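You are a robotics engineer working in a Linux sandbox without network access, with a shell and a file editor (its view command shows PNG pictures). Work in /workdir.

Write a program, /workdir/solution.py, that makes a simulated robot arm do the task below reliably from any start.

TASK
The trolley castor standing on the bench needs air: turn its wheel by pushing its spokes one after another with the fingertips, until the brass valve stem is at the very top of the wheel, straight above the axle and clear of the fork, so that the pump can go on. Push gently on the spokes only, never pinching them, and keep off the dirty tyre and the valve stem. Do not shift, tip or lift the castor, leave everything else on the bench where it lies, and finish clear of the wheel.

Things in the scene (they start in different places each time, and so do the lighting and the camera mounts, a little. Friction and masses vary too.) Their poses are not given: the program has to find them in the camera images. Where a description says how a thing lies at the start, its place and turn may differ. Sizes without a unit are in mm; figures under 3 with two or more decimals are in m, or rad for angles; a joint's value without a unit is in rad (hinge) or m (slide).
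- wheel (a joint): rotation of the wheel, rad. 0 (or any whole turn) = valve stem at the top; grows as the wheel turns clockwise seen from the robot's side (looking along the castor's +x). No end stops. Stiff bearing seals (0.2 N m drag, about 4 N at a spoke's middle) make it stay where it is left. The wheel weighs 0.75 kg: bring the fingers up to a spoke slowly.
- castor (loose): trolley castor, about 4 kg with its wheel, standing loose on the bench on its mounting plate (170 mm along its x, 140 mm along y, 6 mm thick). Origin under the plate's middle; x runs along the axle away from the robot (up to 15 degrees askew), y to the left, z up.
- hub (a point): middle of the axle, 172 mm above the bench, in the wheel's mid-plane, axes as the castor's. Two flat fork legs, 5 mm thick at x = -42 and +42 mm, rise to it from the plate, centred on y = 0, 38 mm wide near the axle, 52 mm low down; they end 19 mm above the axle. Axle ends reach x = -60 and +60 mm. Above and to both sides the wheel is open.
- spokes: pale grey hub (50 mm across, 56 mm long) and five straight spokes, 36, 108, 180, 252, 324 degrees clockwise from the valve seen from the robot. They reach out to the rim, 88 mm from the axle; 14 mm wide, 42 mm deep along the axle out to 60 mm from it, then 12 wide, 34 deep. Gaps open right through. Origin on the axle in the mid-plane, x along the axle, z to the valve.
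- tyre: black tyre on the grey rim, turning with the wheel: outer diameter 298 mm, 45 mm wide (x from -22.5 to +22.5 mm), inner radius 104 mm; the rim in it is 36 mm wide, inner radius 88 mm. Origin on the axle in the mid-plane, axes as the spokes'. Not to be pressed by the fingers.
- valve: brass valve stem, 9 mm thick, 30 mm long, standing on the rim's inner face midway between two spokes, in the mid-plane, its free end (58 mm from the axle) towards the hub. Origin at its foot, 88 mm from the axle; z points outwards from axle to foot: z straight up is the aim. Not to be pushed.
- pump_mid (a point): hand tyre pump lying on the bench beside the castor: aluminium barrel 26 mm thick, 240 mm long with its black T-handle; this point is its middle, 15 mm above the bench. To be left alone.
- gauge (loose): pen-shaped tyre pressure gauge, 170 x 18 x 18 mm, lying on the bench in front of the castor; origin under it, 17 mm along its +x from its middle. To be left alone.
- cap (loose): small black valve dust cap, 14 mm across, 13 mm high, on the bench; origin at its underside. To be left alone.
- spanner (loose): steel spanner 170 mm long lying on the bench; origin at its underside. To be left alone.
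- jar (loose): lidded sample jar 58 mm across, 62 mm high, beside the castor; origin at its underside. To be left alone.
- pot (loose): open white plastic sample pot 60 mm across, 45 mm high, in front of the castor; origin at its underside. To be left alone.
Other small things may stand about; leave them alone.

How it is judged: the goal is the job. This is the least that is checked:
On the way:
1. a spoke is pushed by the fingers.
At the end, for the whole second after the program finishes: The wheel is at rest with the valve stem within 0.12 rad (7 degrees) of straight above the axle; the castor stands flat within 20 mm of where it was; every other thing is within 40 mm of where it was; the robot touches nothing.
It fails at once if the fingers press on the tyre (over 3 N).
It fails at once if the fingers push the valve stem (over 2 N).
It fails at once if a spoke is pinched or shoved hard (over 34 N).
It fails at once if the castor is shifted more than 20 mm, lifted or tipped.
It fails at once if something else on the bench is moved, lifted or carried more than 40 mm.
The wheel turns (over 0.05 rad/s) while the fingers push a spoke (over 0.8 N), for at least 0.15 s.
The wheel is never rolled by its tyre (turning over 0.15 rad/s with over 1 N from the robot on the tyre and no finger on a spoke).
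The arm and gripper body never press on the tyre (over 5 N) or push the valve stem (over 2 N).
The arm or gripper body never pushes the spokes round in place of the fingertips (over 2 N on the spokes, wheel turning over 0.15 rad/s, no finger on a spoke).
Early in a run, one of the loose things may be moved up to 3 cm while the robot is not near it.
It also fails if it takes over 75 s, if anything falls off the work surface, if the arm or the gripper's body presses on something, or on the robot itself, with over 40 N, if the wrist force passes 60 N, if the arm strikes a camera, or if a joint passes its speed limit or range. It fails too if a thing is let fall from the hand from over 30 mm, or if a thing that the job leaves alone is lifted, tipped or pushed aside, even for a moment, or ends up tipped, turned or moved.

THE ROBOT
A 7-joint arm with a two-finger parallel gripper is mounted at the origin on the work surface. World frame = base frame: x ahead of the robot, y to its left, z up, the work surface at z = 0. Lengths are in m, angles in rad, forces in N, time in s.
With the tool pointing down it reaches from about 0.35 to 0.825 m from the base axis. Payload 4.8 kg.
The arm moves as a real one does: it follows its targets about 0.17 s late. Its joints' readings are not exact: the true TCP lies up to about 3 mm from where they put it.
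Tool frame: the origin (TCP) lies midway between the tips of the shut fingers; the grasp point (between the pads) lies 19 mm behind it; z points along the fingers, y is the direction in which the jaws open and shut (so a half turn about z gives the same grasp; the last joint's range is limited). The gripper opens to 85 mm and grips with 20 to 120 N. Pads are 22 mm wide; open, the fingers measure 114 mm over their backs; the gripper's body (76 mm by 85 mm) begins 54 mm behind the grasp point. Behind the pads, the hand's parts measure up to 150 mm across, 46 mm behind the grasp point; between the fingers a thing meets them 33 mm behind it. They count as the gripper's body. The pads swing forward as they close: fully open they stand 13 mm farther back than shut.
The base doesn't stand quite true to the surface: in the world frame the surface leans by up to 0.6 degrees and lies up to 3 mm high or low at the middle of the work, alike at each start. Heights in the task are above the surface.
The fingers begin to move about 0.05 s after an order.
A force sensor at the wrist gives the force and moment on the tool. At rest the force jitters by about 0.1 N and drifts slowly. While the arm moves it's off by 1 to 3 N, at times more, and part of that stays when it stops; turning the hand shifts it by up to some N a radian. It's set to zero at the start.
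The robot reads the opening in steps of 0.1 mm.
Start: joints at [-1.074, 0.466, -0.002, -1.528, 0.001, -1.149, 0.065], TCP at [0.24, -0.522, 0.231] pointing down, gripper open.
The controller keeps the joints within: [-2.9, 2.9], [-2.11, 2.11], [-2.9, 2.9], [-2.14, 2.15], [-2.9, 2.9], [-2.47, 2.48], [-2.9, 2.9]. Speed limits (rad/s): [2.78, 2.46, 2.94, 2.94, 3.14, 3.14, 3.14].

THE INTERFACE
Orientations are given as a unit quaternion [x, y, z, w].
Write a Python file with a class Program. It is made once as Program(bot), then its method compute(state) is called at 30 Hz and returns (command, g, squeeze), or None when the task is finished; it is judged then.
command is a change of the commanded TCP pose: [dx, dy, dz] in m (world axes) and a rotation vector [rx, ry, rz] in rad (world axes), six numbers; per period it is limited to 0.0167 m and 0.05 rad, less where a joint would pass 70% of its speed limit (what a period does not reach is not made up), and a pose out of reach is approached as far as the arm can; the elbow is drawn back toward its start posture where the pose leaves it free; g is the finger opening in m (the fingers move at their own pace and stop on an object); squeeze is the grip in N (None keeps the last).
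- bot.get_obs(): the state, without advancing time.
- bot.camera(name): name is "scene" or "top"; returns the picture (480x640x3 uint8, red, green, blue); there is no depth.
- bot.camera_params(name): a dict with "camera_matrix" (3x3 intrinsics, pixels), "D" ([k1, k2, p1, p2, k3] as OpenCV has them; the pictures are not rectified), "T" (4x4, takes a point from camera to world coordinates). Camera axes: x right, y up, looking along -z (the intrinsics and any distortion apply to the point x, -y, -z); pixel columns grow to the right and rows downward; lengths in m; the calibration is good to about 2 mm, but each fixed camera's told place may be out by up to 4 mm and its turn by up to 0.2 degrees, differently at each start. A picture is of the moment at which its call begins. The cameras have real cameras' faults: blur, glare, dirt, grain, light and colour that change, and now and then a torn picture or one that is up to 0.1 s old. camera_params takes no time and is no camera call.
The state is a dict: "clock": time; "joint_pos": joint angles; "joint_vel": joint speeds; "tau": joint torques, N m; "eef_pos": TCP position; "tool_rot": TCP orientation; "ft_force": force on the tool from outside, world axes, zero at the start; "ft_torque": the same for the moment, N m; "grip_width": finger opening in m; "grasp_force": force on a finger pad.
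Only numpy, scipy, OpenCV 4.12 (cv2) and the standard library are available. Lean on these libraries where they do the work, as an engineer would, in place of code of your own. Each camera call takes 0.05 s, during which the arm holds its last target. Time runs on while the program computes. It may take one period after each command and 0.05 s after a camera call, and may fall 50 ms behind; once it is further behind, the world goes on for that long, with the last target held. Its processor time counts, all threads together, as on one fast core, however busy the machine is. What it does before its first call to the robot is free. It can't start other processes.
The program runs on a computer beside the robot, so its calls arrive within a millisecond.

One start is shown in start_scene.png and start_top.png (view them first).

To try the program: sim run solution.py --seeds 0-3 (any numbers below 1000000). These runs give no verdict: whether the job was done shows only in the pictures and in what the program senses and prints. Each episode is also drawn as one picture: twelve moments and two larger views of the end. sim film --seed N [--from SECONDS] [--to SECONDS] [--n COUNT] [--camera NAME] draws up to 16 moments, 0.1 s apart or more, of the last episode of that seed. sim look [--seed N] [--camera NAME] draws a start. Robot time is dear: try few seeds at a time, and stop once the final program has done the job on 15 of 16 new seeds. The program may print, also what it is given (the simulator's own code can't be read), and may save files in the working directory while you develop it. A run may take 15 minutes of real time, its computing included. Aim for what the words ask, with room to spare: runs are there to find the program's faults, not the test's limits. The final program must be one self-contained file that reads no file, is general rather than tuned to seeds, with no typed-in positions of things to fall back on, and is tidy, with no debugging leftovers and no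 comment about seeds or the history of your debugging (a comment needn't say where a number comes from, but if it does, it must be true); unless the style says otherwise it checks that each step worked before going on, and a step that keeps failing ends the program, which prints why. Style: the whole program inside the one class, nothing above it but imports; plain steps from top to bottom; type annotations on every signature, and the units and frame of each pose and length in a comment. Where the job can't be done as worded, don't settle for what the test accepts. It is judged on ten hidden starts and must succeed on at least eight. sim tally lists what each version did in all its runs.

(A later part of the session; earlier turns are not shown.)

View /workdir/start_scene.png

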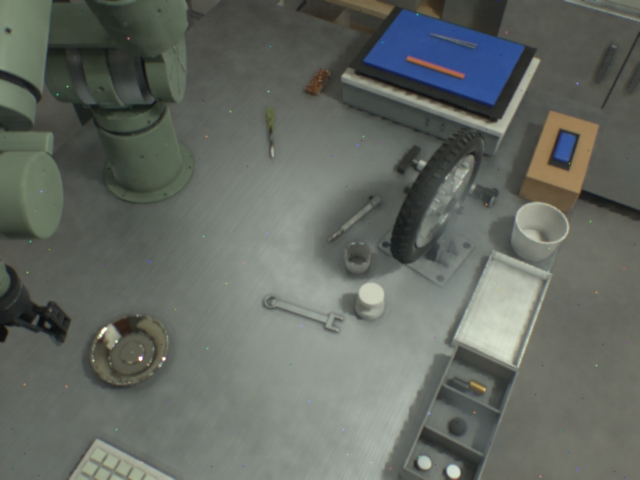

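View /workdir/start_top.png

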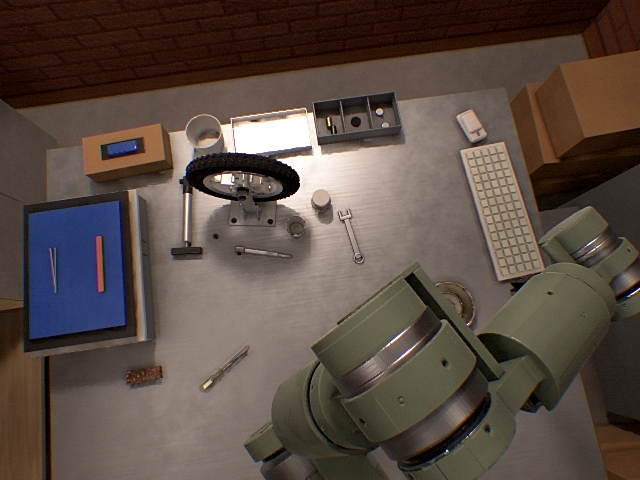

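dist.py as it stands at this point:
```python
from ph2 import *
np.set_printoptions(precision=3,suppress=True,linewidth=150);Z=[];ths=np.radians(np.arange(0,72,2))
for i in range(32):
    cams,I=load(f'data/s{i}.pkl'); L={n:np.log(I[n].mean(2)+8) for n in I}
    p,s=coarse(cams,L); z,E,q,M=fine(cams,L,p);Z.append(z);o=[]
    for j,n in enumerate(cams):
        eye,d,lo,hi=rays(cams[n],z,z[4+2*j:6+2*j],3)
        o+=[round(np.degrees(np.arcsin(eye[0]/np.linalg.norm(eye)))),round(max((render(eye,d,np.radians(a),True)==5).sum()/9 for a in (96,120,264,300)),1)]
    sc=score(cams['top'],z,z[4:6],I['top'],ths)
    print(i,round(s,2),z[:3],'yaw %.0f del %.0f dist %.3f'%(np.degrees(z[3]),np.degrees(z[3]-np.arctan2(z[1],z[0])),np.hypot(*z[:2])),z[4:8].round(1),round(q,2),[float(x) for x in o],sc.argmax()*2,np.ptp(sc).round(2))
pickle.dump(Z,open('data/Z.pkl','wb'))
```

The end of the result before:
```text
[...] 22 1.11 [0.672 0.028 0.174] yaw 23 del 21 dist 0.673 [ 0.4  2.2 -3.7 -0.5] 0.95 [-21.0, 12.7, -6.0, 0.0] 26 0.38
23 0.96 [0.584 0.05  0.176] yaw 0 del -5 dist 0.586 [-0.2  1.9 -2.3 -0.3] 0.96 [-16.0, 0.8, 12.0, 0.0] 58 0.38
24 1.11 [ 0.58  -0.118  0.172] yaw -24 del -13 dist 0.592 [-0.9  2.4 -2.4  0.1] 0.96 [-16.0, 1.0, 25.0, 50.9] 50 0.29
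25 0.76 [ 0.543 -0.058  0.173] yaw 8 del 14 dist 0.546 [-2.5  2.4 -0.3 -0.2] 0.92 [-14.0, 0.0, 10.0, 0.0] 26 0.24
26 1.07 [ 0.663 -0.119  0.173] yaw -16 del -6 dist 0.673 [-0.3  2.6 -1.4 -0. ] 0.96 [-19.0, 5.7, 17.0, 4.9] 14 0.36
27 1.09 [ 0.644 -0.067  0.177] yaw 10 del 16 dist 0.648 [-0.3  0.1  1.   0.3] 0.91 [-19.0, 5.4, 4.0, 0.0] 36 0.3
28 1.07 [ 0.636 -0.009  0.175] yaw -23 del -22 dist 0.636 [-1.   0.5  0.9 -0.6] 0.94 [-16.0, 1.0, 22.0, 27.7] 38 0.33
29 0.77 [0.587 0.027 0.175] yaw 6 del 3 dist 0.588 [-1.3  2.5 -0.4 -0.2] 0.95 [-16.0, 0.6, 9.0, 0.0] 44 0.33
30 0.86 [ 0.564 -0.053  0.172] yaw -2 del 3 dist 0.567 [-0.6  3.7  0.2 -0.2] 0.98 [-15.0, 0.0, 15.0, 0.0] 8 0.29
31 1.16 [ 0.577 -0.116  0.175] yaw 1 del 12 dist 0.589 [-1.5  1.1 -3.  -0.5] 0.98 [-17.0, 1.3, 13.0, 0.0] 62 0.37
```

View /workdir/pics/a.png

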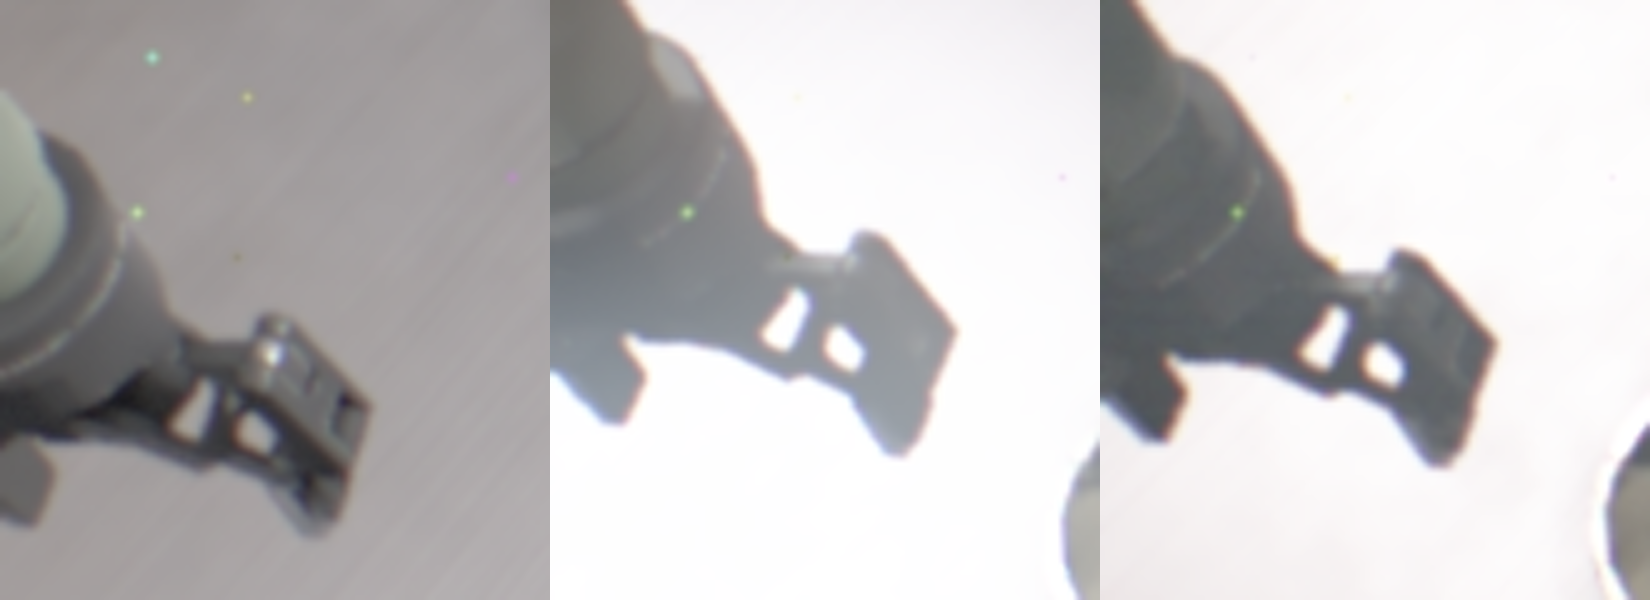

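```bash
cd /workdir; cat > ik2.py <<'E'
exec(open('iksim.py').read().split('for hx,hy')[0])
Z=pickle.load(open('data/Z.pkl','rb'))
def need(z,s,lamd,qs):
    H=z[:3];C=R.from_euler('z',z[3]);q=qs.copy();last=None
    for bd in range(70,29,-2):
        be=np.radians(bd);lam=s*np.radians(lamd);d=np.cos(be)*ex-np.sin(be)*u(lam);e=np.sin(be)*ex+np.cos(be)*u(lam)
        tcp=lambda x,a:H+C.apply(x*ex+.064*u(s*np.radians(a))-.011*e)
        y=u(lam+np.pi/2);O=C*R.from_matrix(np.c_[np.cross(y,d),y,d]);m=0
        for a in (100,20):
            for _ in range(12 if bd==70 else 3): q=ik(q,tcp(-.03,a),O)
            m=max(m,abs(q[3]));w=np.linalg.norm(tcp(-.03,a)-L*C.apply(d)-S)
        if m>2.11: break
        last=(bd,round(float(w),3))
    return last
for i in (2,3,10,12,13,16,18,19,20,23,24,25,29,30):
    qr=np.array([-1.15,.63,.47,-2.06,1.13,-1.2,-1.15]);ql=np.array([.43,.64,.39,-2.,-1.41,-1.57,1.59]);qf=ql+[0,0,0,0,np.pi,3.14,-np.pi]
    print(i,[need(Z[i],s,l,q) for s,q in((1,qr),(-1,ql),(-1,qf)) for l in(72,88)])
E
python3 ik2.py
```

```text
2 [(56, 0.437), (54, 0.445), (70, 0.527), (64, 0.511), (50, 0.405), (42, 0.376)]
3 [(30, 0.428), (30, 0.443), None, None, (54, 0.37), (48, 0.354)]
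10 [(34, 0.417), (32, 0.422), None, (68, 0.508), (50, 0.378), (44, 0.362)]
12 [(62, 0.422), (60, 0.43), (58, 0.509), (54, 0.506), (38, 0.389), (32, 0.372)]
13 [(54, 0.434), (52, 0.44), (56, 0.518), (52, 0.512), (34, 0.384), (30, 0.377)]
16 [(52, 0.438), (50, 0.446), None, (70, 0.512), (56, 0.406), (48, 0.378)]
18 [(62, 0.429), (60, 0.436), (56, 0.509), (52, 0.506), (36, 0.389), (30, 0.371)]
19 [(54, 0.421), (52, 0.427), (50, 0.515), (46, 0.509), (30, 0.395), (30, 0.411)]
20 [(60, 0.412), (60, 0.432), (56, 0.502), (52, 0.499), (36, 0.382), (32, 0.376)]
23 [(56, 0.427), (54, 0.434), (60, 0.515), (56, 0.51), (40, 0.393), (34, 0.375)]
24 [(62, 0.413), (60, 0.42), (48, 0.502), (44, 0.498), (30, 0.395), (30, 0.412)]
25 [(40, 0.429), (38, 0.437), None, None, (66, 0.398), (60, 0.382)]
29 [(48, 0.431), (46, 0.439), (70, 0.526), (64, 0.509), (48, 0.39), (42, 0.374)]
30 [(50, 0.427), (48, 0.436), (70, 0.511), (66, 0.507), (50, 0.388), (44, 0.373)]
```

```bash
cd /workdir; cat > base.py <<'E'
from typing import Any, Callable, Iterator

import cv2
import numpy as np
from scipy.ndimage import map_coordinates
from scipy.optimize import brentq, least_squares
from scipy.spatial.transform import Rotation


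class Program:
    CAMERAS = ("top", "scene")
    PERIOD = 1 / 30
    PITCH = 2 * np.pi / 5
    AXLE = np.array([1.0, 0.0, 0.0])
    HUB_HEIGHT = 0.172
    SHOULDER = np.array([0.0, 0.0, 0.347])
    HAND_LENGTH = 0.366
    WRIST_NEAREST = {1: 0.44, -1: 0.52}
    PAD_WIDTH, TIP_THICKNESS = 0.022, 0.015
    LEAN_SIDE = np.radians(78)
    PUSH_RADIUS, PUSH_X, CLEAR_X = 0.064, -0.010, -0.029

    def __init__(self, bot: Any) -> None:
        self.bot = bot
        self.params = {name: bot.camera_params(name) for name in self.CAMERAS}
        self.opening = 0.0
        self.steps = self.run()

    def compute(self, state: dict) -> tuple | None:
        self.state = state
        command = next(self.steps, None)
        return None if command is None else (command, self.opening, 20.0)

    @staticmethod
    def radial(angle: float | np.ndarray) -> np.ndarray:
        return np.stack([np.zeros_like(angle), -np.sin(angle), np.cos(angle)], -1)

    @staticmethod
    def sample(image: np.ndarray, pixels: np.ndarray) -> np.ndarray:
        return map_coordinates(image, [pixels[..., 1], pixels[..., 0]], order=1, mode="nearest")

    @staticmethod
    def axes(pose: np.ndarray) -> np.ndarray:
        return Rotation.from_euler("z", pose[3]).as_matrix()

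    def eye(self, name: str, pose: np.ndarray) -> np.ndarray:
        return (self.params[name]["T"][:3, 3] - pose[:3]) @ self.axes(pose)

    def project(self, name: str, pose: np.ndarray, points: np.ndarray) -> np.ndarray:
        camera = self.params[name]
        local = (points - self.eye(name, pose)) @ self.axes(pose).T @ camera["T"][:3, :3] * [1, -1, -1]
        pixels = cv2.projectPoints(local.reshape(-1, 3), np.zeros(3), np.zeros(3), camera["camera_matrix"], camera["D"])[0]
        return pixels.reshape(*points.shape[:-1], 2)

    def picture(self, name: str, count: int) -> np.ndarray:
        return np.median([self.bot.camera(name) for _ in range(count)], axis=0).astype(np.float32)

    def plan_hand(self) -> None:
        for lean in np.radians(np.arange(35, 61)):
            for self.side in (1, -1):
                out = self.radial(self.side * self.LEAN_SIDE)
                self.along = np.cos(lean) * self.AXLE - np.sin(lean) * out
                self.across = np.sin(lean) * self.AXLE + np.cos(lean) * out
                wrists = [self.tcp(self.CLEAR_X, self.PUSH_RADIUS, a) - self.HAND_LENGTH * self.frame @ self.along for a in np.radians([20, 100])]
                if np.linalg.norm(wrists - self.SHOULDER, axis=1).min() > self.WRIST_NEAREST[self.side]:
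                    self.lean = lean
                    return
        raise RuntimeError("the castor stands too near the robot")

    def tcp(self, x: float, radius: float, angle: float) -> np.ndarray:
        return self.hub + self.frame @ (x * self.AXLE + radius * self.radial(self.side * angle) - self.PAD_WIDTH / 2 * self.across)

    def nib(self) -> np.ndarray:
        return (self.state["eef_pos"] - self.hub) @ self.frame + self.PAD_WIDTH / 2 * self.across

    def spoke_angle(self, nib: np.ndarray, way: int) -> float:
        back = np.linspace(0, 0.022, 89)[:, None]
        corner = self.TIP_THICKNESS / 2 * np.cross(self.along, self.across)
        points = np.concatenate([nib + k * corner - back * edge for k in (-1, 1) for edge in (self.along, self.across)])
        radius = np.hypot(points[:, 1], points[:, 2])
        angle = self.side * np.arctan2(-points[:, 1], points[:, 2])
        inner = radius < 0.0604
        inside = points[:, 0] > np.where(inner, -0.021, -0.017)
        return way * np.max((way * angle + np.arcsin(np.where(inner, 0.007, 0.006) / radius))[inside])

    def nib_angle(self, spoke: float, way: int) -> float:
        miss = lambda a: self.spoke_angle(self.PUSH_X * self.AXLE + self.PUSH_RADIUS * self.radial(self.side * a), way) - spoke
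        return brentq(miss, spoke - 0.6, spoke + 0.6, xtol=1e-4)

    def step(self, position: np.ndarray, rotation: Rotation) -> np.ndarray:
        command = np.r_[position - self.target, (rotation * self.target_rotation.inv()).as_rotvec()]
        self.target, self.target_rotation = position, rotation
        return command

    def wait(self, seconds: float) -> Iterator[np.ndarray]:
        for _ in range(round(seconds / self.PERIOD)):
            yield np.zeros(6)

    def ramp(self, seconds: float) -> np.ndarray:
        count = max(2, round(seconds / self.PERIOD))
        return (1 - np.cos(np.pi * np.arange(1, count + 1) / count)) / 2

    def travel(self, position: np.ndarray, rotation: Rotation, seconds: float) -> Iterator[np.ndarray]:
        polar = lambda p: np.array([np.arctan2(p[1], p[0]), np.hypot(p[0], p[1]), p[2]])
        start, end = polar(self.target), polar(position)
        first = Rotation.from_euler("z", -start[0]) * self.target_rotation
        turn = (Rotation.from_euler("z", -end[0]) * rotation * first.inv()).as_rotvec()
        for share in self.ramp(seconds):
            bearing, reach, height = start + share * (end - start)
            yield self.step(np.array([reach * np.cos(bearing), reach * np.sin(bearing), height]),
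                            Rotation.from_euler("z", bearing) * Rotation.from_rotvec(share * turn) * first)

    def approach(self) -> Iterator[np.ndarray]:
        z = self.frame @ self.along
        x = self.side * self.frame @ self.across
        hand = Rotation.from_matrix(np.c_[x, np.cross(z, x), z])
        self.place = np.array([-0.045, self.PUSH_RADIUS, np.radians(72)])
        goal = self.tcp(*self.place)
        wrist = goal - self.HAND_LENGTH * z
        bearing = np.arctan2(wrist[1], wrist[0])
        swing = bearing - np.arctan2(self.target[1], self.target[0])
        yield from self.travel(np.array([0.42 * np.cos(bearing), 0.42 * np.sin(bearing), 0.30]), Rotation.from_euler("z", swing) * self.target_rotation, 1.0 + abs(swing))
        yield from self.travel(goal - 0.07 * z, hand, 2.2)
        yield from self.travel(goal, hand, 0.7)

    def move(self, x: float, radius: float, angle: float, seconds: float) -> Iterator[np.ndarray]:
        start = self.place
        for share in self.ramp(seconds):
            self.place = start + share * (np.array([x, radius, angle]) - start)
            yield self.step(self.tcp(*self.place), self.target_rotation)
E
cat > chk.py <<'E'
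exec(open('iksim.py').read().split('for hx,hy')[0])
from base import Program
Z=pickle.load(open('data/Z.pkl','rb'))
for i,z in enumerate(Z):
    p=Program.__new__(Program);p.hub=z[:3];p.frame=p.axes(z);p.plan_hand();p.target,p.target_rotation,*_=fk(q0);q=q0;Q=[];PP=[];cm=0
    def g():
        yield from p.approach()
        for a in(110,15): yield from p.move(-.029,.064,np.radians(a),1.5)
    for c in g():
        q=ik(q,p.target,p.target_rotation);Q.append(q);PP.append((p.target-p.hub)@p.frame);cm=np.maximum(cm,[np.linalg.norm(c[:3]),np.linalg.norm(c[3:])])
    Q=np.array(Q);PP=np.array(PP);near=np.hypot(PP[:,1],PP[:,2])<.2
    print(i,p.side,round(np.degrees(p.lean)),abs(Q).max(0),abs(Q[-90:,3]).max().round(2),'v',(abs(np.diff(Q,axis=0)).max()*30).round(2),cm*100,PP[near,0][:-110].max().round(3))
E
python3 chk.py
```

```text
0 1 35 [1.13 0.99 0.55 2.02 1.52 1.21 1.38] 2.02 v 1.18 [1.09 3.5 ] -0.108
1 1 35 [1.21 1.   0.51 2.01 1.52 1.21 1.37] 2.01 v 1.18 [1.01 3.5 ] -0.108
2 1 56 [1.23 0.93 0.63 2.07 1.18 1.35 1.16] 2.07 v 1.08 [0.98 3.48] -0.093
3 1 35 [1.49 0.99 0.5  1.98 1.36 1.33 1.28] 1.98 v 1.14 [0.83 3.54] -0.108
4 1 35 [1.11 0.99 0.48 2.   1.61 1.21 1.41] 2.0 v 1.22 [1.09 3.49] -0.108
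5 -1 35 [1.61 1.42 2.22 2.69 2.72 1.19 1.1 ] 1.99 v 4.46 [1.72 7.96] -0.108
6 1 43 [1.26 0.96 0.35 1.99 1.65 1.23 1.41] 1.99 v 1.24 [0.93 3.44] -0.103
7 -1 35 [1.59 2.63 1.92 2.68 1.76 1.51 2.96] 1.86 v 8.28 [1.82 8.3 ] -0.056
8 -1 35 [1.57 1.43 2.32 2.68 2.66 1.19 1.19] 1.99 v 5.01 [1.74 7.8 ] -0.108
9 1 35 [1.27 0.98 0.53 1.99 1.45 1.25 1.32] 1.99 v 1.14 [0.96 3.51] -0.108
10 1 37 [1.42 0.98 0.46 2.03 1.42 1.3  1.35] 2.03 v 1.18 [0.85 3.51] -0.107
11 1 39 [1.28 0.98 0.43 2.01 1.56 1.24 1.4 ] 2.01 v 1.2 [0.93 3.47] -0.106
12 -1 59 [1.64 2.61 1.77 2.68 1.4  1.57 2.87] 1.93 v 3.78 [1.77 8.46] -0.056
13 1 54 [1.13 0.93 0.6  2.06 1.36 1.25 1.25] 2.06 v 1.09 [1.08 3.41] -0.095
14 1 35 [1.24 1.01 0.71 2.02 1.2  1.31 1.2 ] 2.02 v 1.13 [1.01 3.58] -0.108
15 -1 35 [1.71 2.55 1.88 2.68 1.53 1.47 3.02] 1.81 v 5.1 [1.75 8.4 ] -0.033
16 1 51 [1.27 0.95 0.62 2.08 1.18 1.35 1.2 ] 2.08 v 1.12 [0.94 3.51] -0.097
17 1 41 [1.19 0.97 0.56 2.04 1.43 1.24 1.32] 2.04 v 1.14 [1.03 3.47] -0.105
18 -1 57 [1.61 2.61 1.78 2.68 1.44 1.53 2.87] 1.94 v 3.94 [1.79 8.4 ] -0.069
19 -1 50 [1.54 2.55 1.91 2.68 1.7  1.27 2.86] 1.97 v 6.95 [1.76 8.11] -0.098
20 -1 58 [1.69 2.56 1.79 2.69 1.39 1.47 2.88] 1.97 v 3.81 [1.74 8.43] -0.055
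21 -1 35 [1.55 1.42 2.22 2.68 2.7  1.19 1.1 ] 1.98 v 4.3 [1.74 7.91] -0.108
22 1 35 [1.21 1.09 0.81 1.87 1.12 1.25 1.01] 1.83 v 1.01 [1.03 3.53] -0.108
23 1 57 [1.23 0.93 0.59 2.06 1.27 1.31 1.21] 2.06 v 1.09 [0.97 3.43] -0.092
24 -1 50 [1.72 2.54 1.87 2.71 1.52 1.35 2.91] 1.98 v 4.59 [1.69 8.31] -0.061
25 1 41 [1.43 0.97 0.57 2.06 1.19 1.38 1.25] 2.06 v 1.17 [0.83 3.58] -0.105
26 -1 47 [1.74 1.39 2.21 2.69 2.71 1.2  1.09] 2.02 v 4.43 [1.68 7.87] -0.101
27 1 35 [1.34 1.02 0.62 1.93 1.32 1.27 1.2 ] 1.93 v 1.09 [0.91 3.52] -0.108
28 -1 35 [1.57 1.41 2.22 2.7  2.77 1.19 1.01] 2.01 v 4.36 [1.74 8.09] -0.091
29 1 49 [1.27 0.96 0.6  2.05 1.27 1.31 1.23] 2.05 v 1.12 [0.95 3.47] -0.099
30 1 51 [1.39 0.95 0.54 2.05 1.23 1.36 1.23] 2.05 v 1.13 [0.85 3.49] -0.097
31 1 38 [1.46 0.97 0.49 2.03 1.33 1.34 1.31] 2.03 v 1.17 [0.83 3.54] -0.107
```

```bash
cd /workdir; sed -i 's/x = self.side \* self.frame @ self.across/x = self.frame @ self.across/; s/1.0 + abs(swing))/1.0 + 1.2 * abs(swing))/' base.py; python3 chk.py | grep -- ' -1 '
cat > gather.py <<'E'
import pickle,time
E
cat base.py >> gather.py; cat >> gather.py <<'E'

    def compute(self, state):
        self.state = state
        c = next(self.steps, None)
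        if hasattr(self,'place'): self.log.append((state,self.place.copy(),self.nib(),self.target.copy()))
        if c is not None and hasattr(self,'f0') and np.linalg.norm(state['ft_force']-self.f0)>14: print('force abort',self.place); c=None
        if c is None:
            pickle.dump(dict(log=self.log,views=self.views,params=self.params,z=self.z,hub=self.hub,side=self.side,lean=self.lean,th=self.th,I=self.I),open('data/g_%d.pkl'%(time.time()*1000),'wb'))
            return None
        return (c, self.opening, 20.0)
    def force(self,n=6):
        f=[]
        for _ in range(n):
            yield np.zeros(6); f.append(self.state['ft_force'])
        return np.mean(f,0)
    def run(self):
        self.log=[];self.views=[]
        self.target,self.target_rotation=np.array(self.state['eef_pos']),Rotation.from_quat(self.state['tool_rot'])
        cams=self.params; I={n:self.picture(n,5) for n in cams}; L={n:np.log(I[n].mean(2)+8) for n in I}; self.I=I
        p,s=coarse(cams,L); z=fine(cams,L,p)[0]; self.z=z
        ths=np.radians(np.arange(0,72,2)); self.th=th=ths[score(cams['top'],z,z[4:6],I['top'],ths).argmax()]
        self.hub=z[:3].copy(); self.frame=self.axes(z); self.plan_hand()
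        print(z[:4],np.degrees(th),self.side,np.degrees(self.lean),self.state['clock'])
        yield from self.approach()
        r=np.radians
        spoke=(self.side*th+r(36)-r(40))%self.PITCH+r(40)
        yield from self.move(-.029,.074,spoke,.8); yield from self.wait(.4)
        self.f0=f0=yield from self.force()
        print('q',self.state['joint_pos'].round(2),'err',(self.state['eef_pos']-self.target).round(4),self.state['clock'])
        while self.place[0]<-.007 and -(self.state['ft_force']-f0)@self.frame[:,0]<2:
            self.place=self.place+[.007/30,0,0]; yield self.step(self.tcp(*self.place),self.target_rotation)
        dx=self.nib()[0]+.017; print('face',dx,self.place,self.state['clock'])
        if self.place[0]>=-.007: return
        yield from self.move(self.place[0]-.012,.074,spoke,.25)
        self.hub=self.hub+self.frame[:,0]*dx; self.place=self.place-[dx,0,0]
        R=self.PUSH_RADIUS
        for k in range(6):
            a=self.nib_angle(spoke,1)
            yield from self.move(self.CLEAR_X,R,a-r(10),.7)
            yield from self.move(self.PUSH_X,R,a-r(10),.5)
            yield from self.move(self.PUSH_X,R,a+r(1),.5)
            for s in (r(np.array([50,64,78,93,108])) if k else [r(108)]):
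                if s<spoke: continue
                yield from self.move(self.PUSH_X,R,self.nib_angle(s,1),.5 if k else 1.3); yield from self.wait(.3)
                self.views.append(dict(k=k,s=s,t=self.state['clock'],got=self.spoke_angle(self.nib(),1),top=[self.bot.camera('top') for _ in range(4)],scene=[self.bot.camera('scene') for _ in range(2)]))
                yield np.zeros(6)
            yield from self.move(self.PUSH_X,R,self.place[2]-r(4),.2)
            yield from self.move(self.CLEAR_X,R,self.place[2]-r(2),.35)
            spoke=r(36)
E
(sed -n '1,/^def load/p' vis.py | head -n -1; sed -n '2,/^if __name__/p' ph2.py | head -n -1) > lib.py; cat lib.py >> gather.py; sim run gather.py --seeds 4 --film; mv data/g_* data/G4.pkl
```

```text
5 -1 35 [1.07 1.05 1.02 2.22 1.64 1.74 1.52] 2.05 v 1.58 [1.53 3.53] -0.108
7 -1 35 [1.07 1.05 1.24 2.22 1.43 1.84 1.52] 2.03 v 1.79 [1.59 3.62] -0.052
8 -1 35 [1.07 1.04 1.03 2.24 1.75 1.73 1.52] 2.07 v 1.63 [1.54 3.51] -0.108
12 -1 59 [1.07 0.99 1.13 2.21 1.27 1.82 1.5 ] 2.07 v 1.59 [1.56 3.54] -0.056
15 -1 35 [1.07 1.09 1.06 2.15 1.32 1.82 1.44] 1.91 v 1.59 [1.55 3.65] -0.031
18 -1 57 [1.07 0.99 1.15 2.21 1.32 1.81 1.5 ] 2.07 v 1.61 [1.58 3.52] -0.069
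19 -1 50 [1.07 1.   1.09 2.23 1.52 1.77 1.51] 2.09 v 1.58 [1.56 3.47] -0.098
20 -1 58 [1.07 0.99 1.02 2.19 1.28 1.78 1.48] 2.06 v 1.49 [1.54 3.53] -0.055
21 -1 35 [1.07 1.04 1.06 2.22 1.68 1.75 1.5 ] 2.04 v 1.6 [1.54 3.52] -0.108
24 -1 50 [1.07 1.02 0.94 2.19 1.36 1.74 1.5 ] 2.05 v 1.48 [1.51 3.53] -0.06
26 -1 47 [1.07 1.01 0.91 2.22 1.66 1.68 1.51] 2.07 v 1.47 [1.49 3.44] -0.101
28 -1 35 [1.07 1.04 1.05 2.22 1.56 1.76 1.53] 2.06 v 1.61 [1.54 3.56] -0.094
seed 4: stopped at 54.32 s: the program stopped with an error, or used up its computing time (54.32 s, 1.15 s of it while the program computed)
  peaks (forces smoothed over 0.04 s; joint_speed as a share of its limit): {'wrist_N': 7.66, 'joint_speed': 0.39}
  printed:
    Traceback (most recent call last):
      File "/workdir/gather.py", line 139, in compute
        pickle.dump(dict(log=self.log,views=self.views,params=self.params,z=self.z,hub=self.hub,side=self.side,lean=self.lean,th=self.th,I=self.I),open('data/g_%d.pkl'%(time.time()*1000),'wb'))
        ~~~~~~~~~~~^^^^^^^^^^^^^^^^^^^^^^^^^^^^^^^^^^^^^^^^^^^^^^^^^^^^^^^^^^^^^^^^^^^^^^^^^^^^^^^^^^^^^^^^^^^^^^^^^^^^^^^^^^^^^^^^^^^^^^^^^^^^^^^^^^^^^^^^^^^^^^^^^^^^^^^^^^^^^^^^^^^^^^^^^^^^^^
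    OSError: [Errno 27] File too large
    [0.68216011 0.06348517 0.17580307 0.18765019] 54.0 1 35.0 0.0
    q [-0.93  0.94  0.38 -1.86  1.49 -1.14 -1.35] err [0.0006 0.0001 0.0004] 7.6167
    face 0.006060212742527698 [-0.00963333  0.074       1.57079633] 10.3833
seed 4 drawn, picture: /workdir/pics/film_34_4.png
1 run
```

View /workdir/pics/film_34_4.png

```bash
cd /workdir; ls -la data/G4.pkl; rm data/G4.pkl
python3 - <<'E'
s=open('gather.py').read()
s=s.replace("self.bot.camera('top') for","self.crop('top') for").replace("self.bot.camera('scene') for","self.crop('scene') for")
s=s.replace("    def force(","""    def crop(self,n):
        c=self.project(n,self.z,np.zeros(3)).astype(int); return self.bot.camera(n)[c[1]-90:c[1]+90,c[0]-80:c[0]+80].copy()
    def force(""").replace("I=self.I)","I={n:v.astype('uint8') for n,v in self.I.items()})")
s=s.replace("np.array([0.42 * np.cos(bearing), 0.42 * np.sin(bearing), 0.30])","np.array([0.45 * np.cos(bearing), 0.45 * np.sin(bearing), 0.36])")
open('gather.py','w').write(s)
E
sed -i 's/0.42 \* np/0.45 * np/g; s/bearing), 0.30/bearing), 0.36/' base.py;  python3 chk.py | grep -- ' -1 '
sim run gather.py --seeds 3; mv data/g_* data/G3.pkl; ls -la data/G3.pkl
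```

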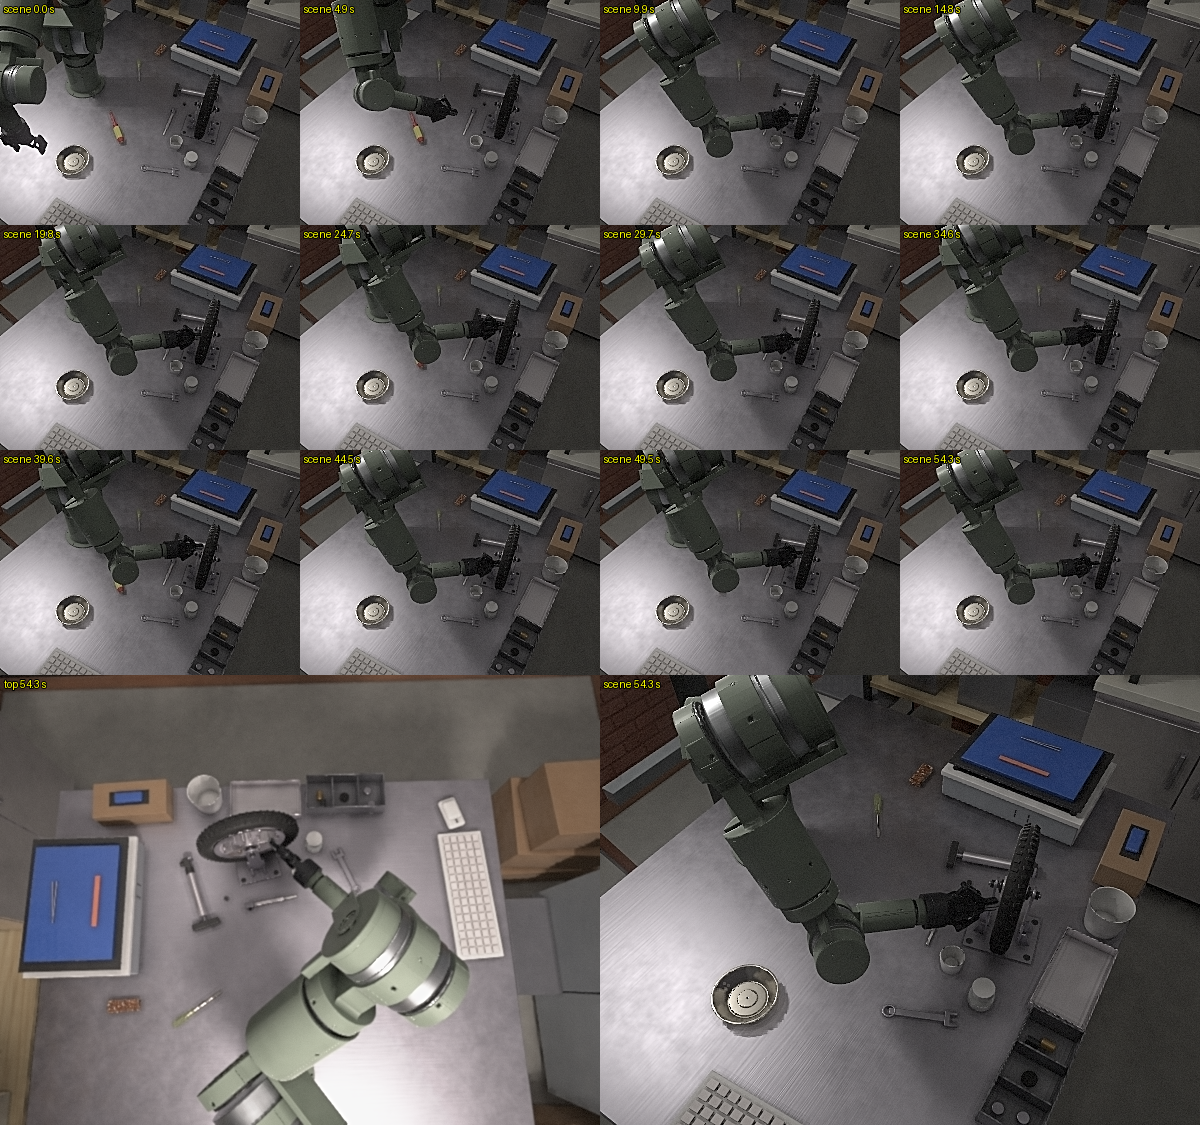

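```text
-rw-r--r-- 1 agent agent 67108864 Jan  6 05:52 data/G4.pkl
5 -1 35 [1.07 1.05 1.02 2.16 1.64 1.74 1.52] 2.05 v 1.52 [1.57 3.53] -0.108
7 -1 35 [1.07 1.05 1.25 2.14 1.43 1.85 1.52] 2.03 v 1.7 [1.64 3.62] -0.042
8 -1 35 [1.07 1.04 1.04 2.18 1.75 1.73 1.52] 2.07 v 1.6 [1.58 3.51] -0.108
12 -1 59 [1.07 0.99 1.14 2.14 1.27 1.82 1.5 ] 2.07 v 1.52 [1.6  3.54] -0.043
15 -1 35 [1.07 1.09 1.06 2.07 1.32 1.82 1.44] 1.91 v 1.49 [1.6  3.65] -0.024
18 -1 57 [1.07 0.99 1.15 2.15 1.32 1.82 1.5 ] 2.07 v 1.54 [1.62 3.52] -0.055
19 -1 50 [1.07 1.   1.1  2.17 1.52 1.77 1.51] 2.09 v 1.5 [1.6  3.47] -0.098
20 -1 58 [1.07 0.99 1.02 2.12 1.28 1.79 1.48] 2.06 v 1.43 [1.58 3.53] -0.043
21 -1 35 [1.07 1.04 1.07 2.16 1.68 1.75 1.5 ] 2.04 v 1.56 [1.59 3.52] -0.108
24 -1 50 [1.07 1.02 0.95 2.13 1.36 1.74 1.5 ] 2.05 v 1.41 [1.55 3.53] -0.051
26 -1 47 [1.07 1.01 0.91 2.17 1.66 1.68 1.51] 2.07 v 1.45 [1.53 3.44] -0.101
28 -1 35 [1.07 1.04 1.05 2.16 1.56 1.77 1.53] 2.06 v 1.53 [1.58 3.56] -0.085
seed 3: ran (53.43 s, 1.02 s of it while the program computed)
  peaks (forces smoothed over 0.04 s; joint_speed as a share of its limit): {'wrist_N': 9.88, 'joint_speed': 0.35}
  printed:
    [ 0.59512989 -0.16688008  0.17655229 -0.01217198] 40.0 1 35.0 0.0
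    q [-1.37  0.9   0.42 -1.83  1.26 -1.24 -1.22] err [0.0012 0.0007 0.0007] 6.925
    face -0.004178656159880528 [-0.02013333  0.074       1.32645023] 8.1917
seed 3 drawn, picture: /workdir/pics/film_35_3.png
1 run
-rw-r--r-- 1 agent agent 16230204 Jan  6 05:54 data/G3.pkl
```

```bash
cd /workdir; cat > show.py <<'E'
import sys,pickle,cv2,numpy as np
np.set_printoptions(precision=1,suppress=True,linewidth=170)
g=pickle.load(open(f'data/G{sys.argv[1]}.pkl','rb'));n=sys.argv[2] if len(sys.argv)>2 else 'top'
from lib import *
log=g['log'];t=np.array([l[0]['clock'] for l in log]);F=np.array([l[0]['ft_force'] for l in log])@Rz(g['z'][3]);E=np.array([l[0]['eef_pos']-l[3] for l in log])@Rz(g['z'][3])*1000;PL=np.array([l[1] for l in log])
im=np.full((900,1800,3),255,'uint8');m=(t>6.5)&(t<30)
def pl(y,y0,k,c): cv2.polylines(im,[np.c_[(t[m]-6.5)*76,y0-k*y[m]].astype('int32')],False,c);cv2.line(im,(0,y0),(1800,y0),(200,200,200))
for j,c in enumerate([(0,0,255),(0,150,0),(255,0,0)]): pl(F[:,j]-F[m][0,j],200,20,c);pl(E[:,j],550,15,c)
pl(PL[:,0]*1000,750,3,(0,0,255));pl(np.degrees(PL[:,2]),890,1.3,(0,0,0));cv2.imwrite('pics/f.png',im)
V=[v for v in g['views'] if v['k']]
print(np.degrees([v['got']-v['s'] for v in V]).reshape(5,-1))
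A=np.array([np.median(v[n],0) for v in V]).reshape(5,-1,180,160,3)
A=A[:,:,72:118,30:130] if n=='top' else A[:,:,30:150,40:120]
A=A/A.mean((2,3),keepdims=True);k=3.6 if n=='top' else 3.2
up=lambda a:cv2.resize(np.clip(a,0,255).astype('uint8')[...,::-1],None,fx=k,fy=k,interpolation=cv2.INTER_CUBIC)
D=A-np.median(A,0);D0=D.mean(-1,keepdims=True)
o=[np.vstack([np.hstack([up(a) for a in r]) for r in B]) for B in (A*100,128+D0*300+(D-D0)*1200)]
cv2.imwrite('pics/a.png',np.vstack(o) if n=='top' else np.hstack(o))
E
python3 show.py 3
```

View /workdir/pics/f.png

View /workdir/pics/a.png

```text
[[-0.5  0.7 -0.7 -0.8 -0.4]
 [-0.1 -0.1 -0.4 -0.9 -0.2]
 [-0.2  1.   0.   0.3  0.6]
 [-0.2  0.9  0.1  0.5  0.5]
 [-0.1  0.9  0.   0.5  0.6]]
```

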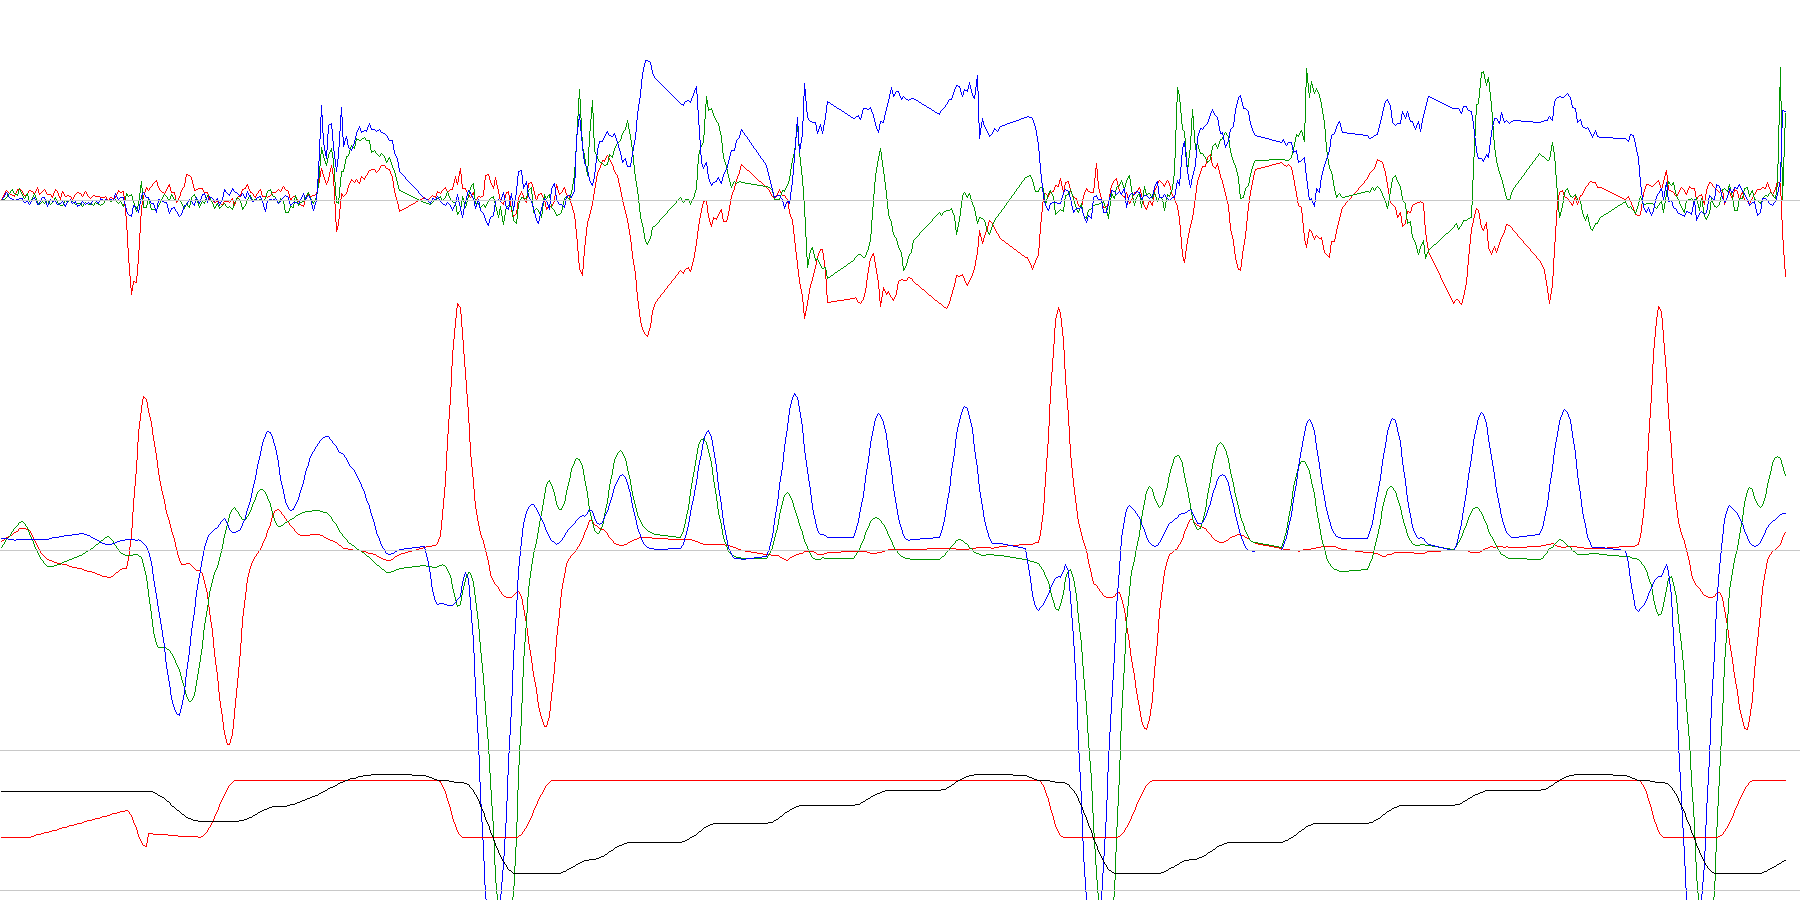

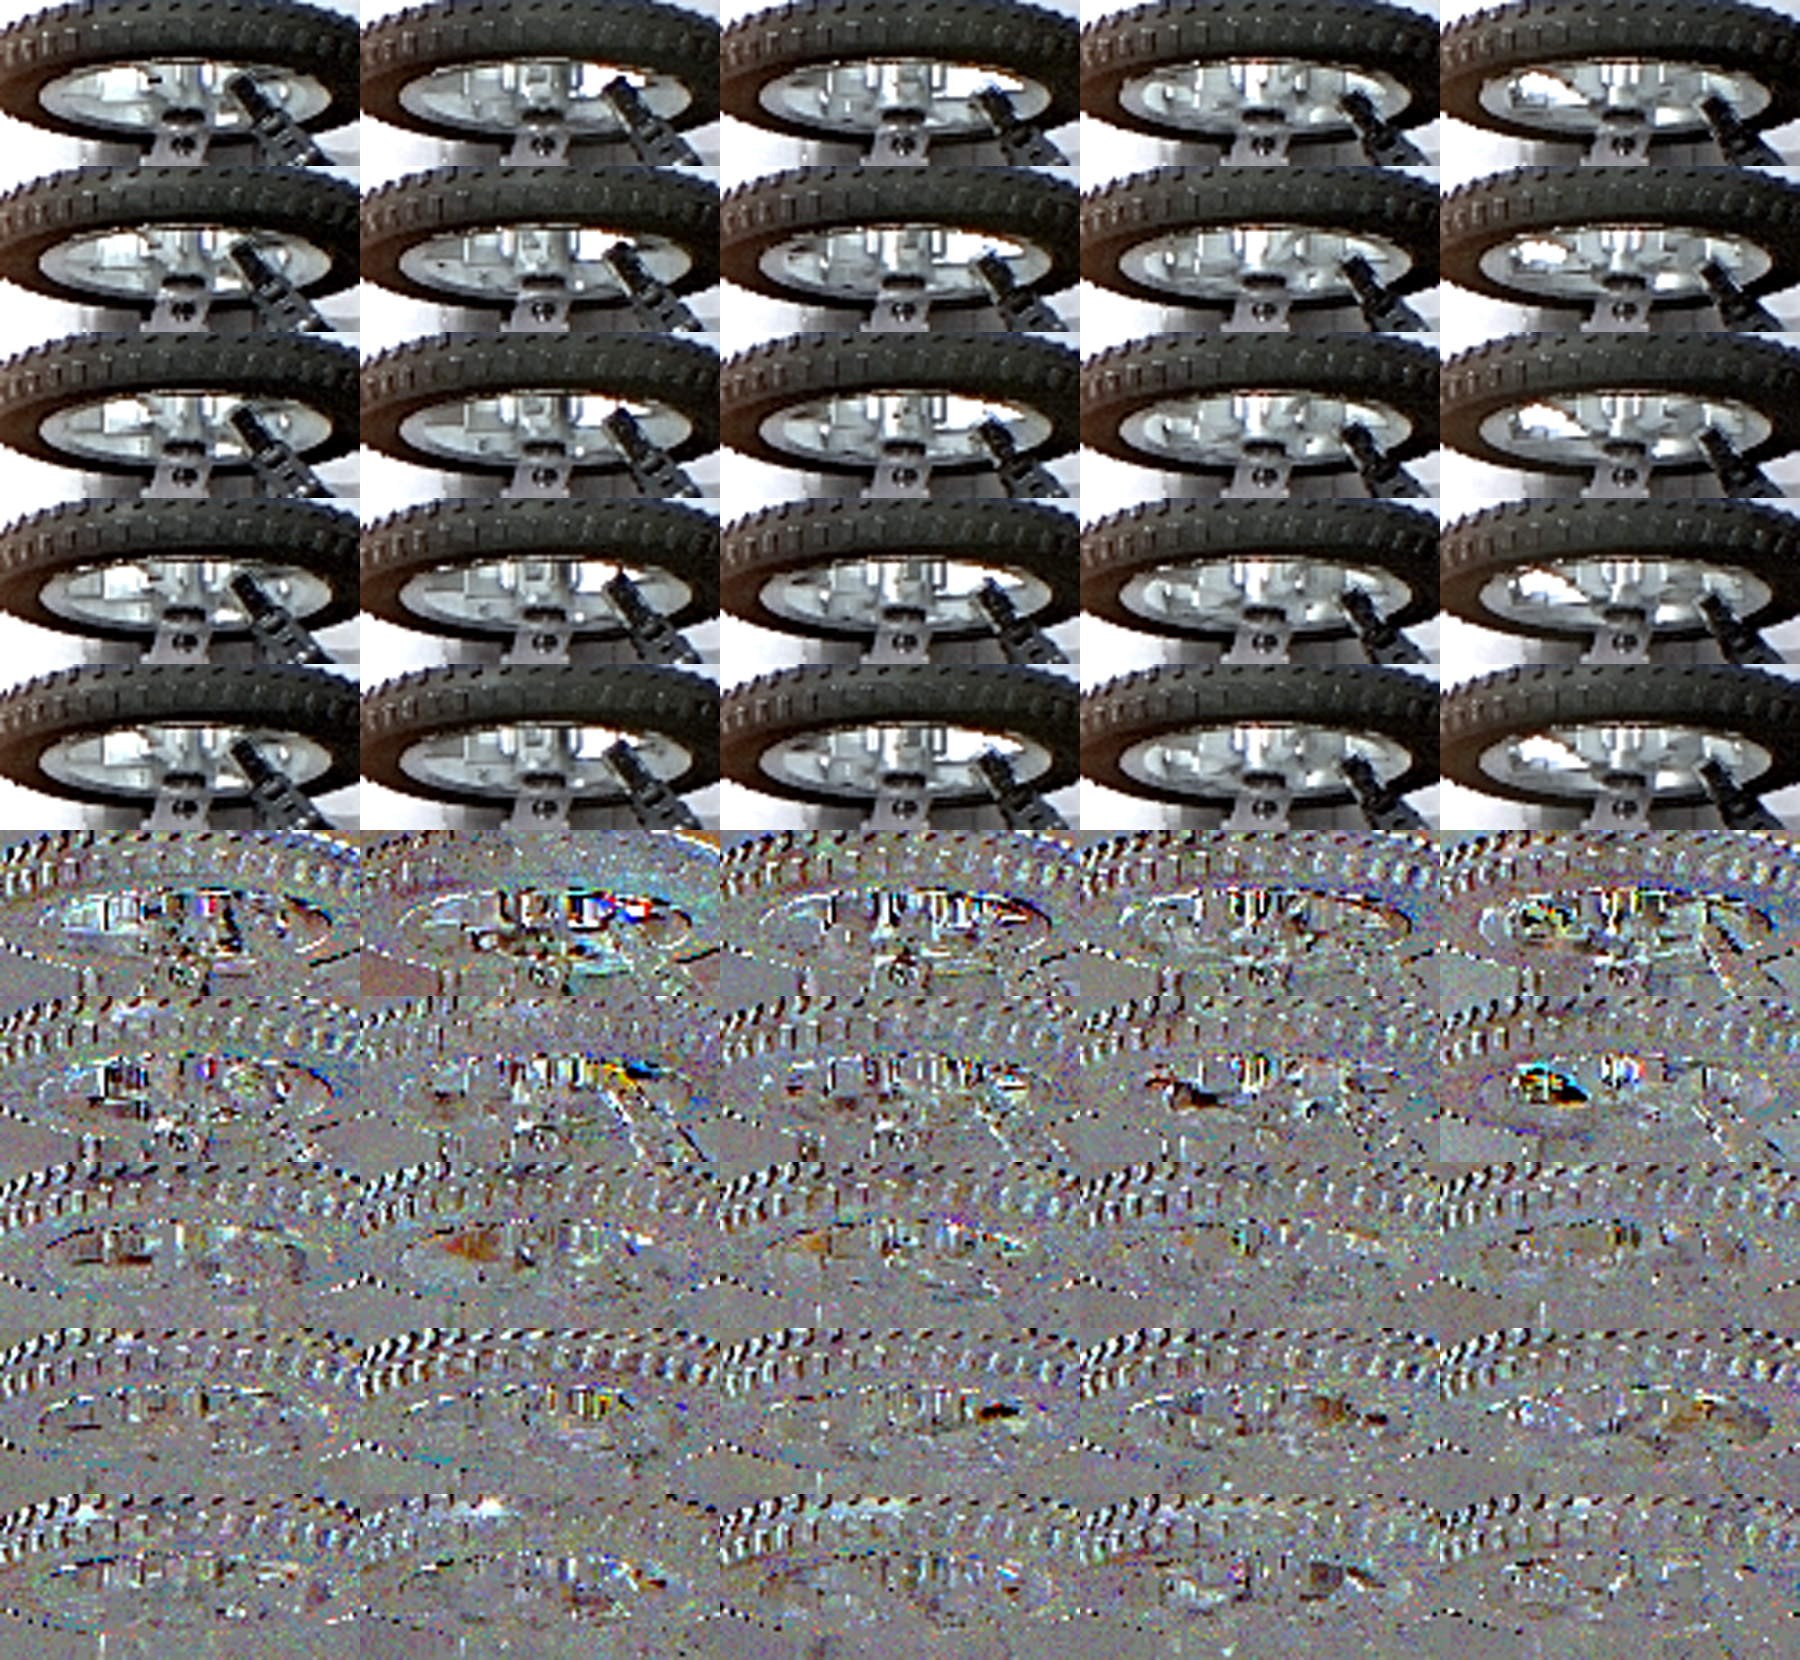

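```bash
cd /workdir; python3 - <<'E'
for f in('base.py','gather.py'):
    s=open(f).read()
    a=s.index("        swing = bearing");b=s.index("        yield from self.travel(goal, hand, 0.7)")
    s=s[:a]+'''        for via in sorted({min(bearing, -0.8), bearing}):
            swing = via - np.arctan2(self.target[1], self.target[0])
            yield from self.travel(np.array([0.44 * np.cos(via), 0.44 * np.sin(via), 0.40]), Rotation.from_euler("z", swing) * self.target_rotation, max(1.1 if via <= -0.8 else 0.3, 1.5 * abs(swing)))
        yield from self.travel(goal + self.frame @ (0.05 * self.radial(self.side * self.LEAN_SIDE) - 0.03 * self.AXLE), hand, 2.0)
'''+s[b:]
    open(f,'w').write(s)
s=open('chk.py').read().replace("PP[near,0][:-110].max().round(3)","np.hypot(np.hypot(PP[:-110,1],PP[:-110,2])-.127,PP[:-110,0]).min().round(3)")
open('chk.py','w').write(s)
E
python3 chk.py | awk 'NR<4||/ -1 /'
for s in 25 18 2; do sim run gather.py --seeds $s; mv data/g_* data/G$s.pkl; done
```

```text
0 1 35 [1.1  0.99 0.55 2.02 1.52 1.46 1.38] 2.02 v 1.28 [1.45 3.85] 0.084
1 1 35 [1.18 1.   0.51 2.01 1.52 1.46 1.37] 2.01 v 1.29 [1.32 3.85] 0.084
2 1 56 [1.2  0.93 0.63 2.07 1.18 1.46 1.16] 2.07 v 1.16 [1.32 3.83] 0.086
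5 -1 35 [1.07 1.05 1.09 2.13 1.64 1.74 1.52] 2.05 v 1.8 [1.53 3.89] 0.084
7 -1 35 [1.07 1.05 1.37 2.12 1.43 1.85 1.52] 2.03 v 2.13 [1.53 3.98] 0.084
8 -1 35 [1.07 1.04 1.11 2.15 1.75 1.73 1.52] 2.07 v 1.89 [1.52 3.86] 0.084
12 -1 59 [1.07 0.99 1.24 2.16 1.27 1.83 1.5 ] 2.07 v 1.88 [1.54 3.89] 0.086
15 -1 35 [1.07 1.09 1.14 2.04 1.32 1.83 1.44] 1.91 v 1.75 [1.54 4.02] 0.084
18 -1 57 [1.07 0.99 1.26 2.16 1.32 1.83 1.5 ] 2.07 v 1.91 [1.54 3.88] 0.086
19 -1 50 [1.07 1.   1.18 2.17 1.52 1.78 1.51] 2.09 v 1.81 [1.55 3.82] 0.086
20 -1 58 [1.07 0.99 1.1  2.14 1.28 1.8  1.48] 2.06 v 1.71 [1.54 3.88] 0.086
21 -1 35 [1.07 1.04 1.14 2.13 1.68 1.75 1.5 ] 2.04 v 1.86 [1.52 3.88] 0.084
24 -1 50 [1.07 1.02 1.01 2.13 1.36 1.76 1.5 ] 2.05 v 1.65 [1.54 3.88] 0.086
26 -1 47 [1.07 1.01 0.97 2.16 1.66 1.69 1.51] 2.07 v 1.68 [1.53 3.78] 0.085
28 -1 35 [1.07 1.04 1.12 2.13 1.56 1.77 1.53] 2.06 v 1.77 [1.53 3.92] 0.084
seed 25: ran (54.1 s, 1.07 s of it while the program computed)
  peaks (forces smoothed over 0.04 s; joint_speed as a share of its limit): {'wrist_N': 6.86, 'joint_speed': 0.38}
  printed:
    [ 0.54367246 -0.0582728   0.17361077  0.13720552] 29.999999999999996 1 41.0 0.0
    q [-1.24  0.84  0.37 -1.9   1.15 -1.33 -1.22] err [0.0014 0.0009 0.0013] 6.7667
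    face 0.0005411028206386767 [-0.0143      0.074       1.15191731] 8.8667
seed 25 drawn, picture: /workdir/pics/film_36_25.png
1 run
seed 18: ran (55.9 s, 1.07 s of it while the program computed)
  peaks (forces smoothed over 0.04 s; joint_speed as a share of its limit): {'wrist_N': 8.45, 'joint_speed': 0.39}
  printed:
    [ 0.57339272  0.03873016  0.17413127 -0.08565565] 36.0 -1 57.00000000000001 0.0
    q [ 1.03  1.02 -0.25 -1.81 -1.06 -1.35  1.29] err [ 0.0002 -0.0004  0.0007] 9.2667
    face -0.00324346097103859 [-0.0192      0.074       1.25663706] 10.6667
seed 18 drawn, picture: /workdir/pics/film_37_18.png
1 run
seed 2: ran (53.87 s, 1.2 s of it while the program computed)
  peaks (forces smoothed over 0.04 s; joint_speed as a share of its limit): {'wrist_N': 7.57, 'joint_speed': 0.37}
  printed:
    [0.55674903 0.06915892 0.17879473 0.11660534] 50.0 1 56.0 0.0
    q [-1.    0.86  0.34 -1.88  1.12 -1.31 -1.19] err [ 0.0006 -0.0008  0.0003] 7.2
    face -0.003047119438171035 [-0.01896667  0.074       1.50098316] 8.6333
seed 2 drawn, picture: /workdir/pics/film_38_2.png
1 run
```

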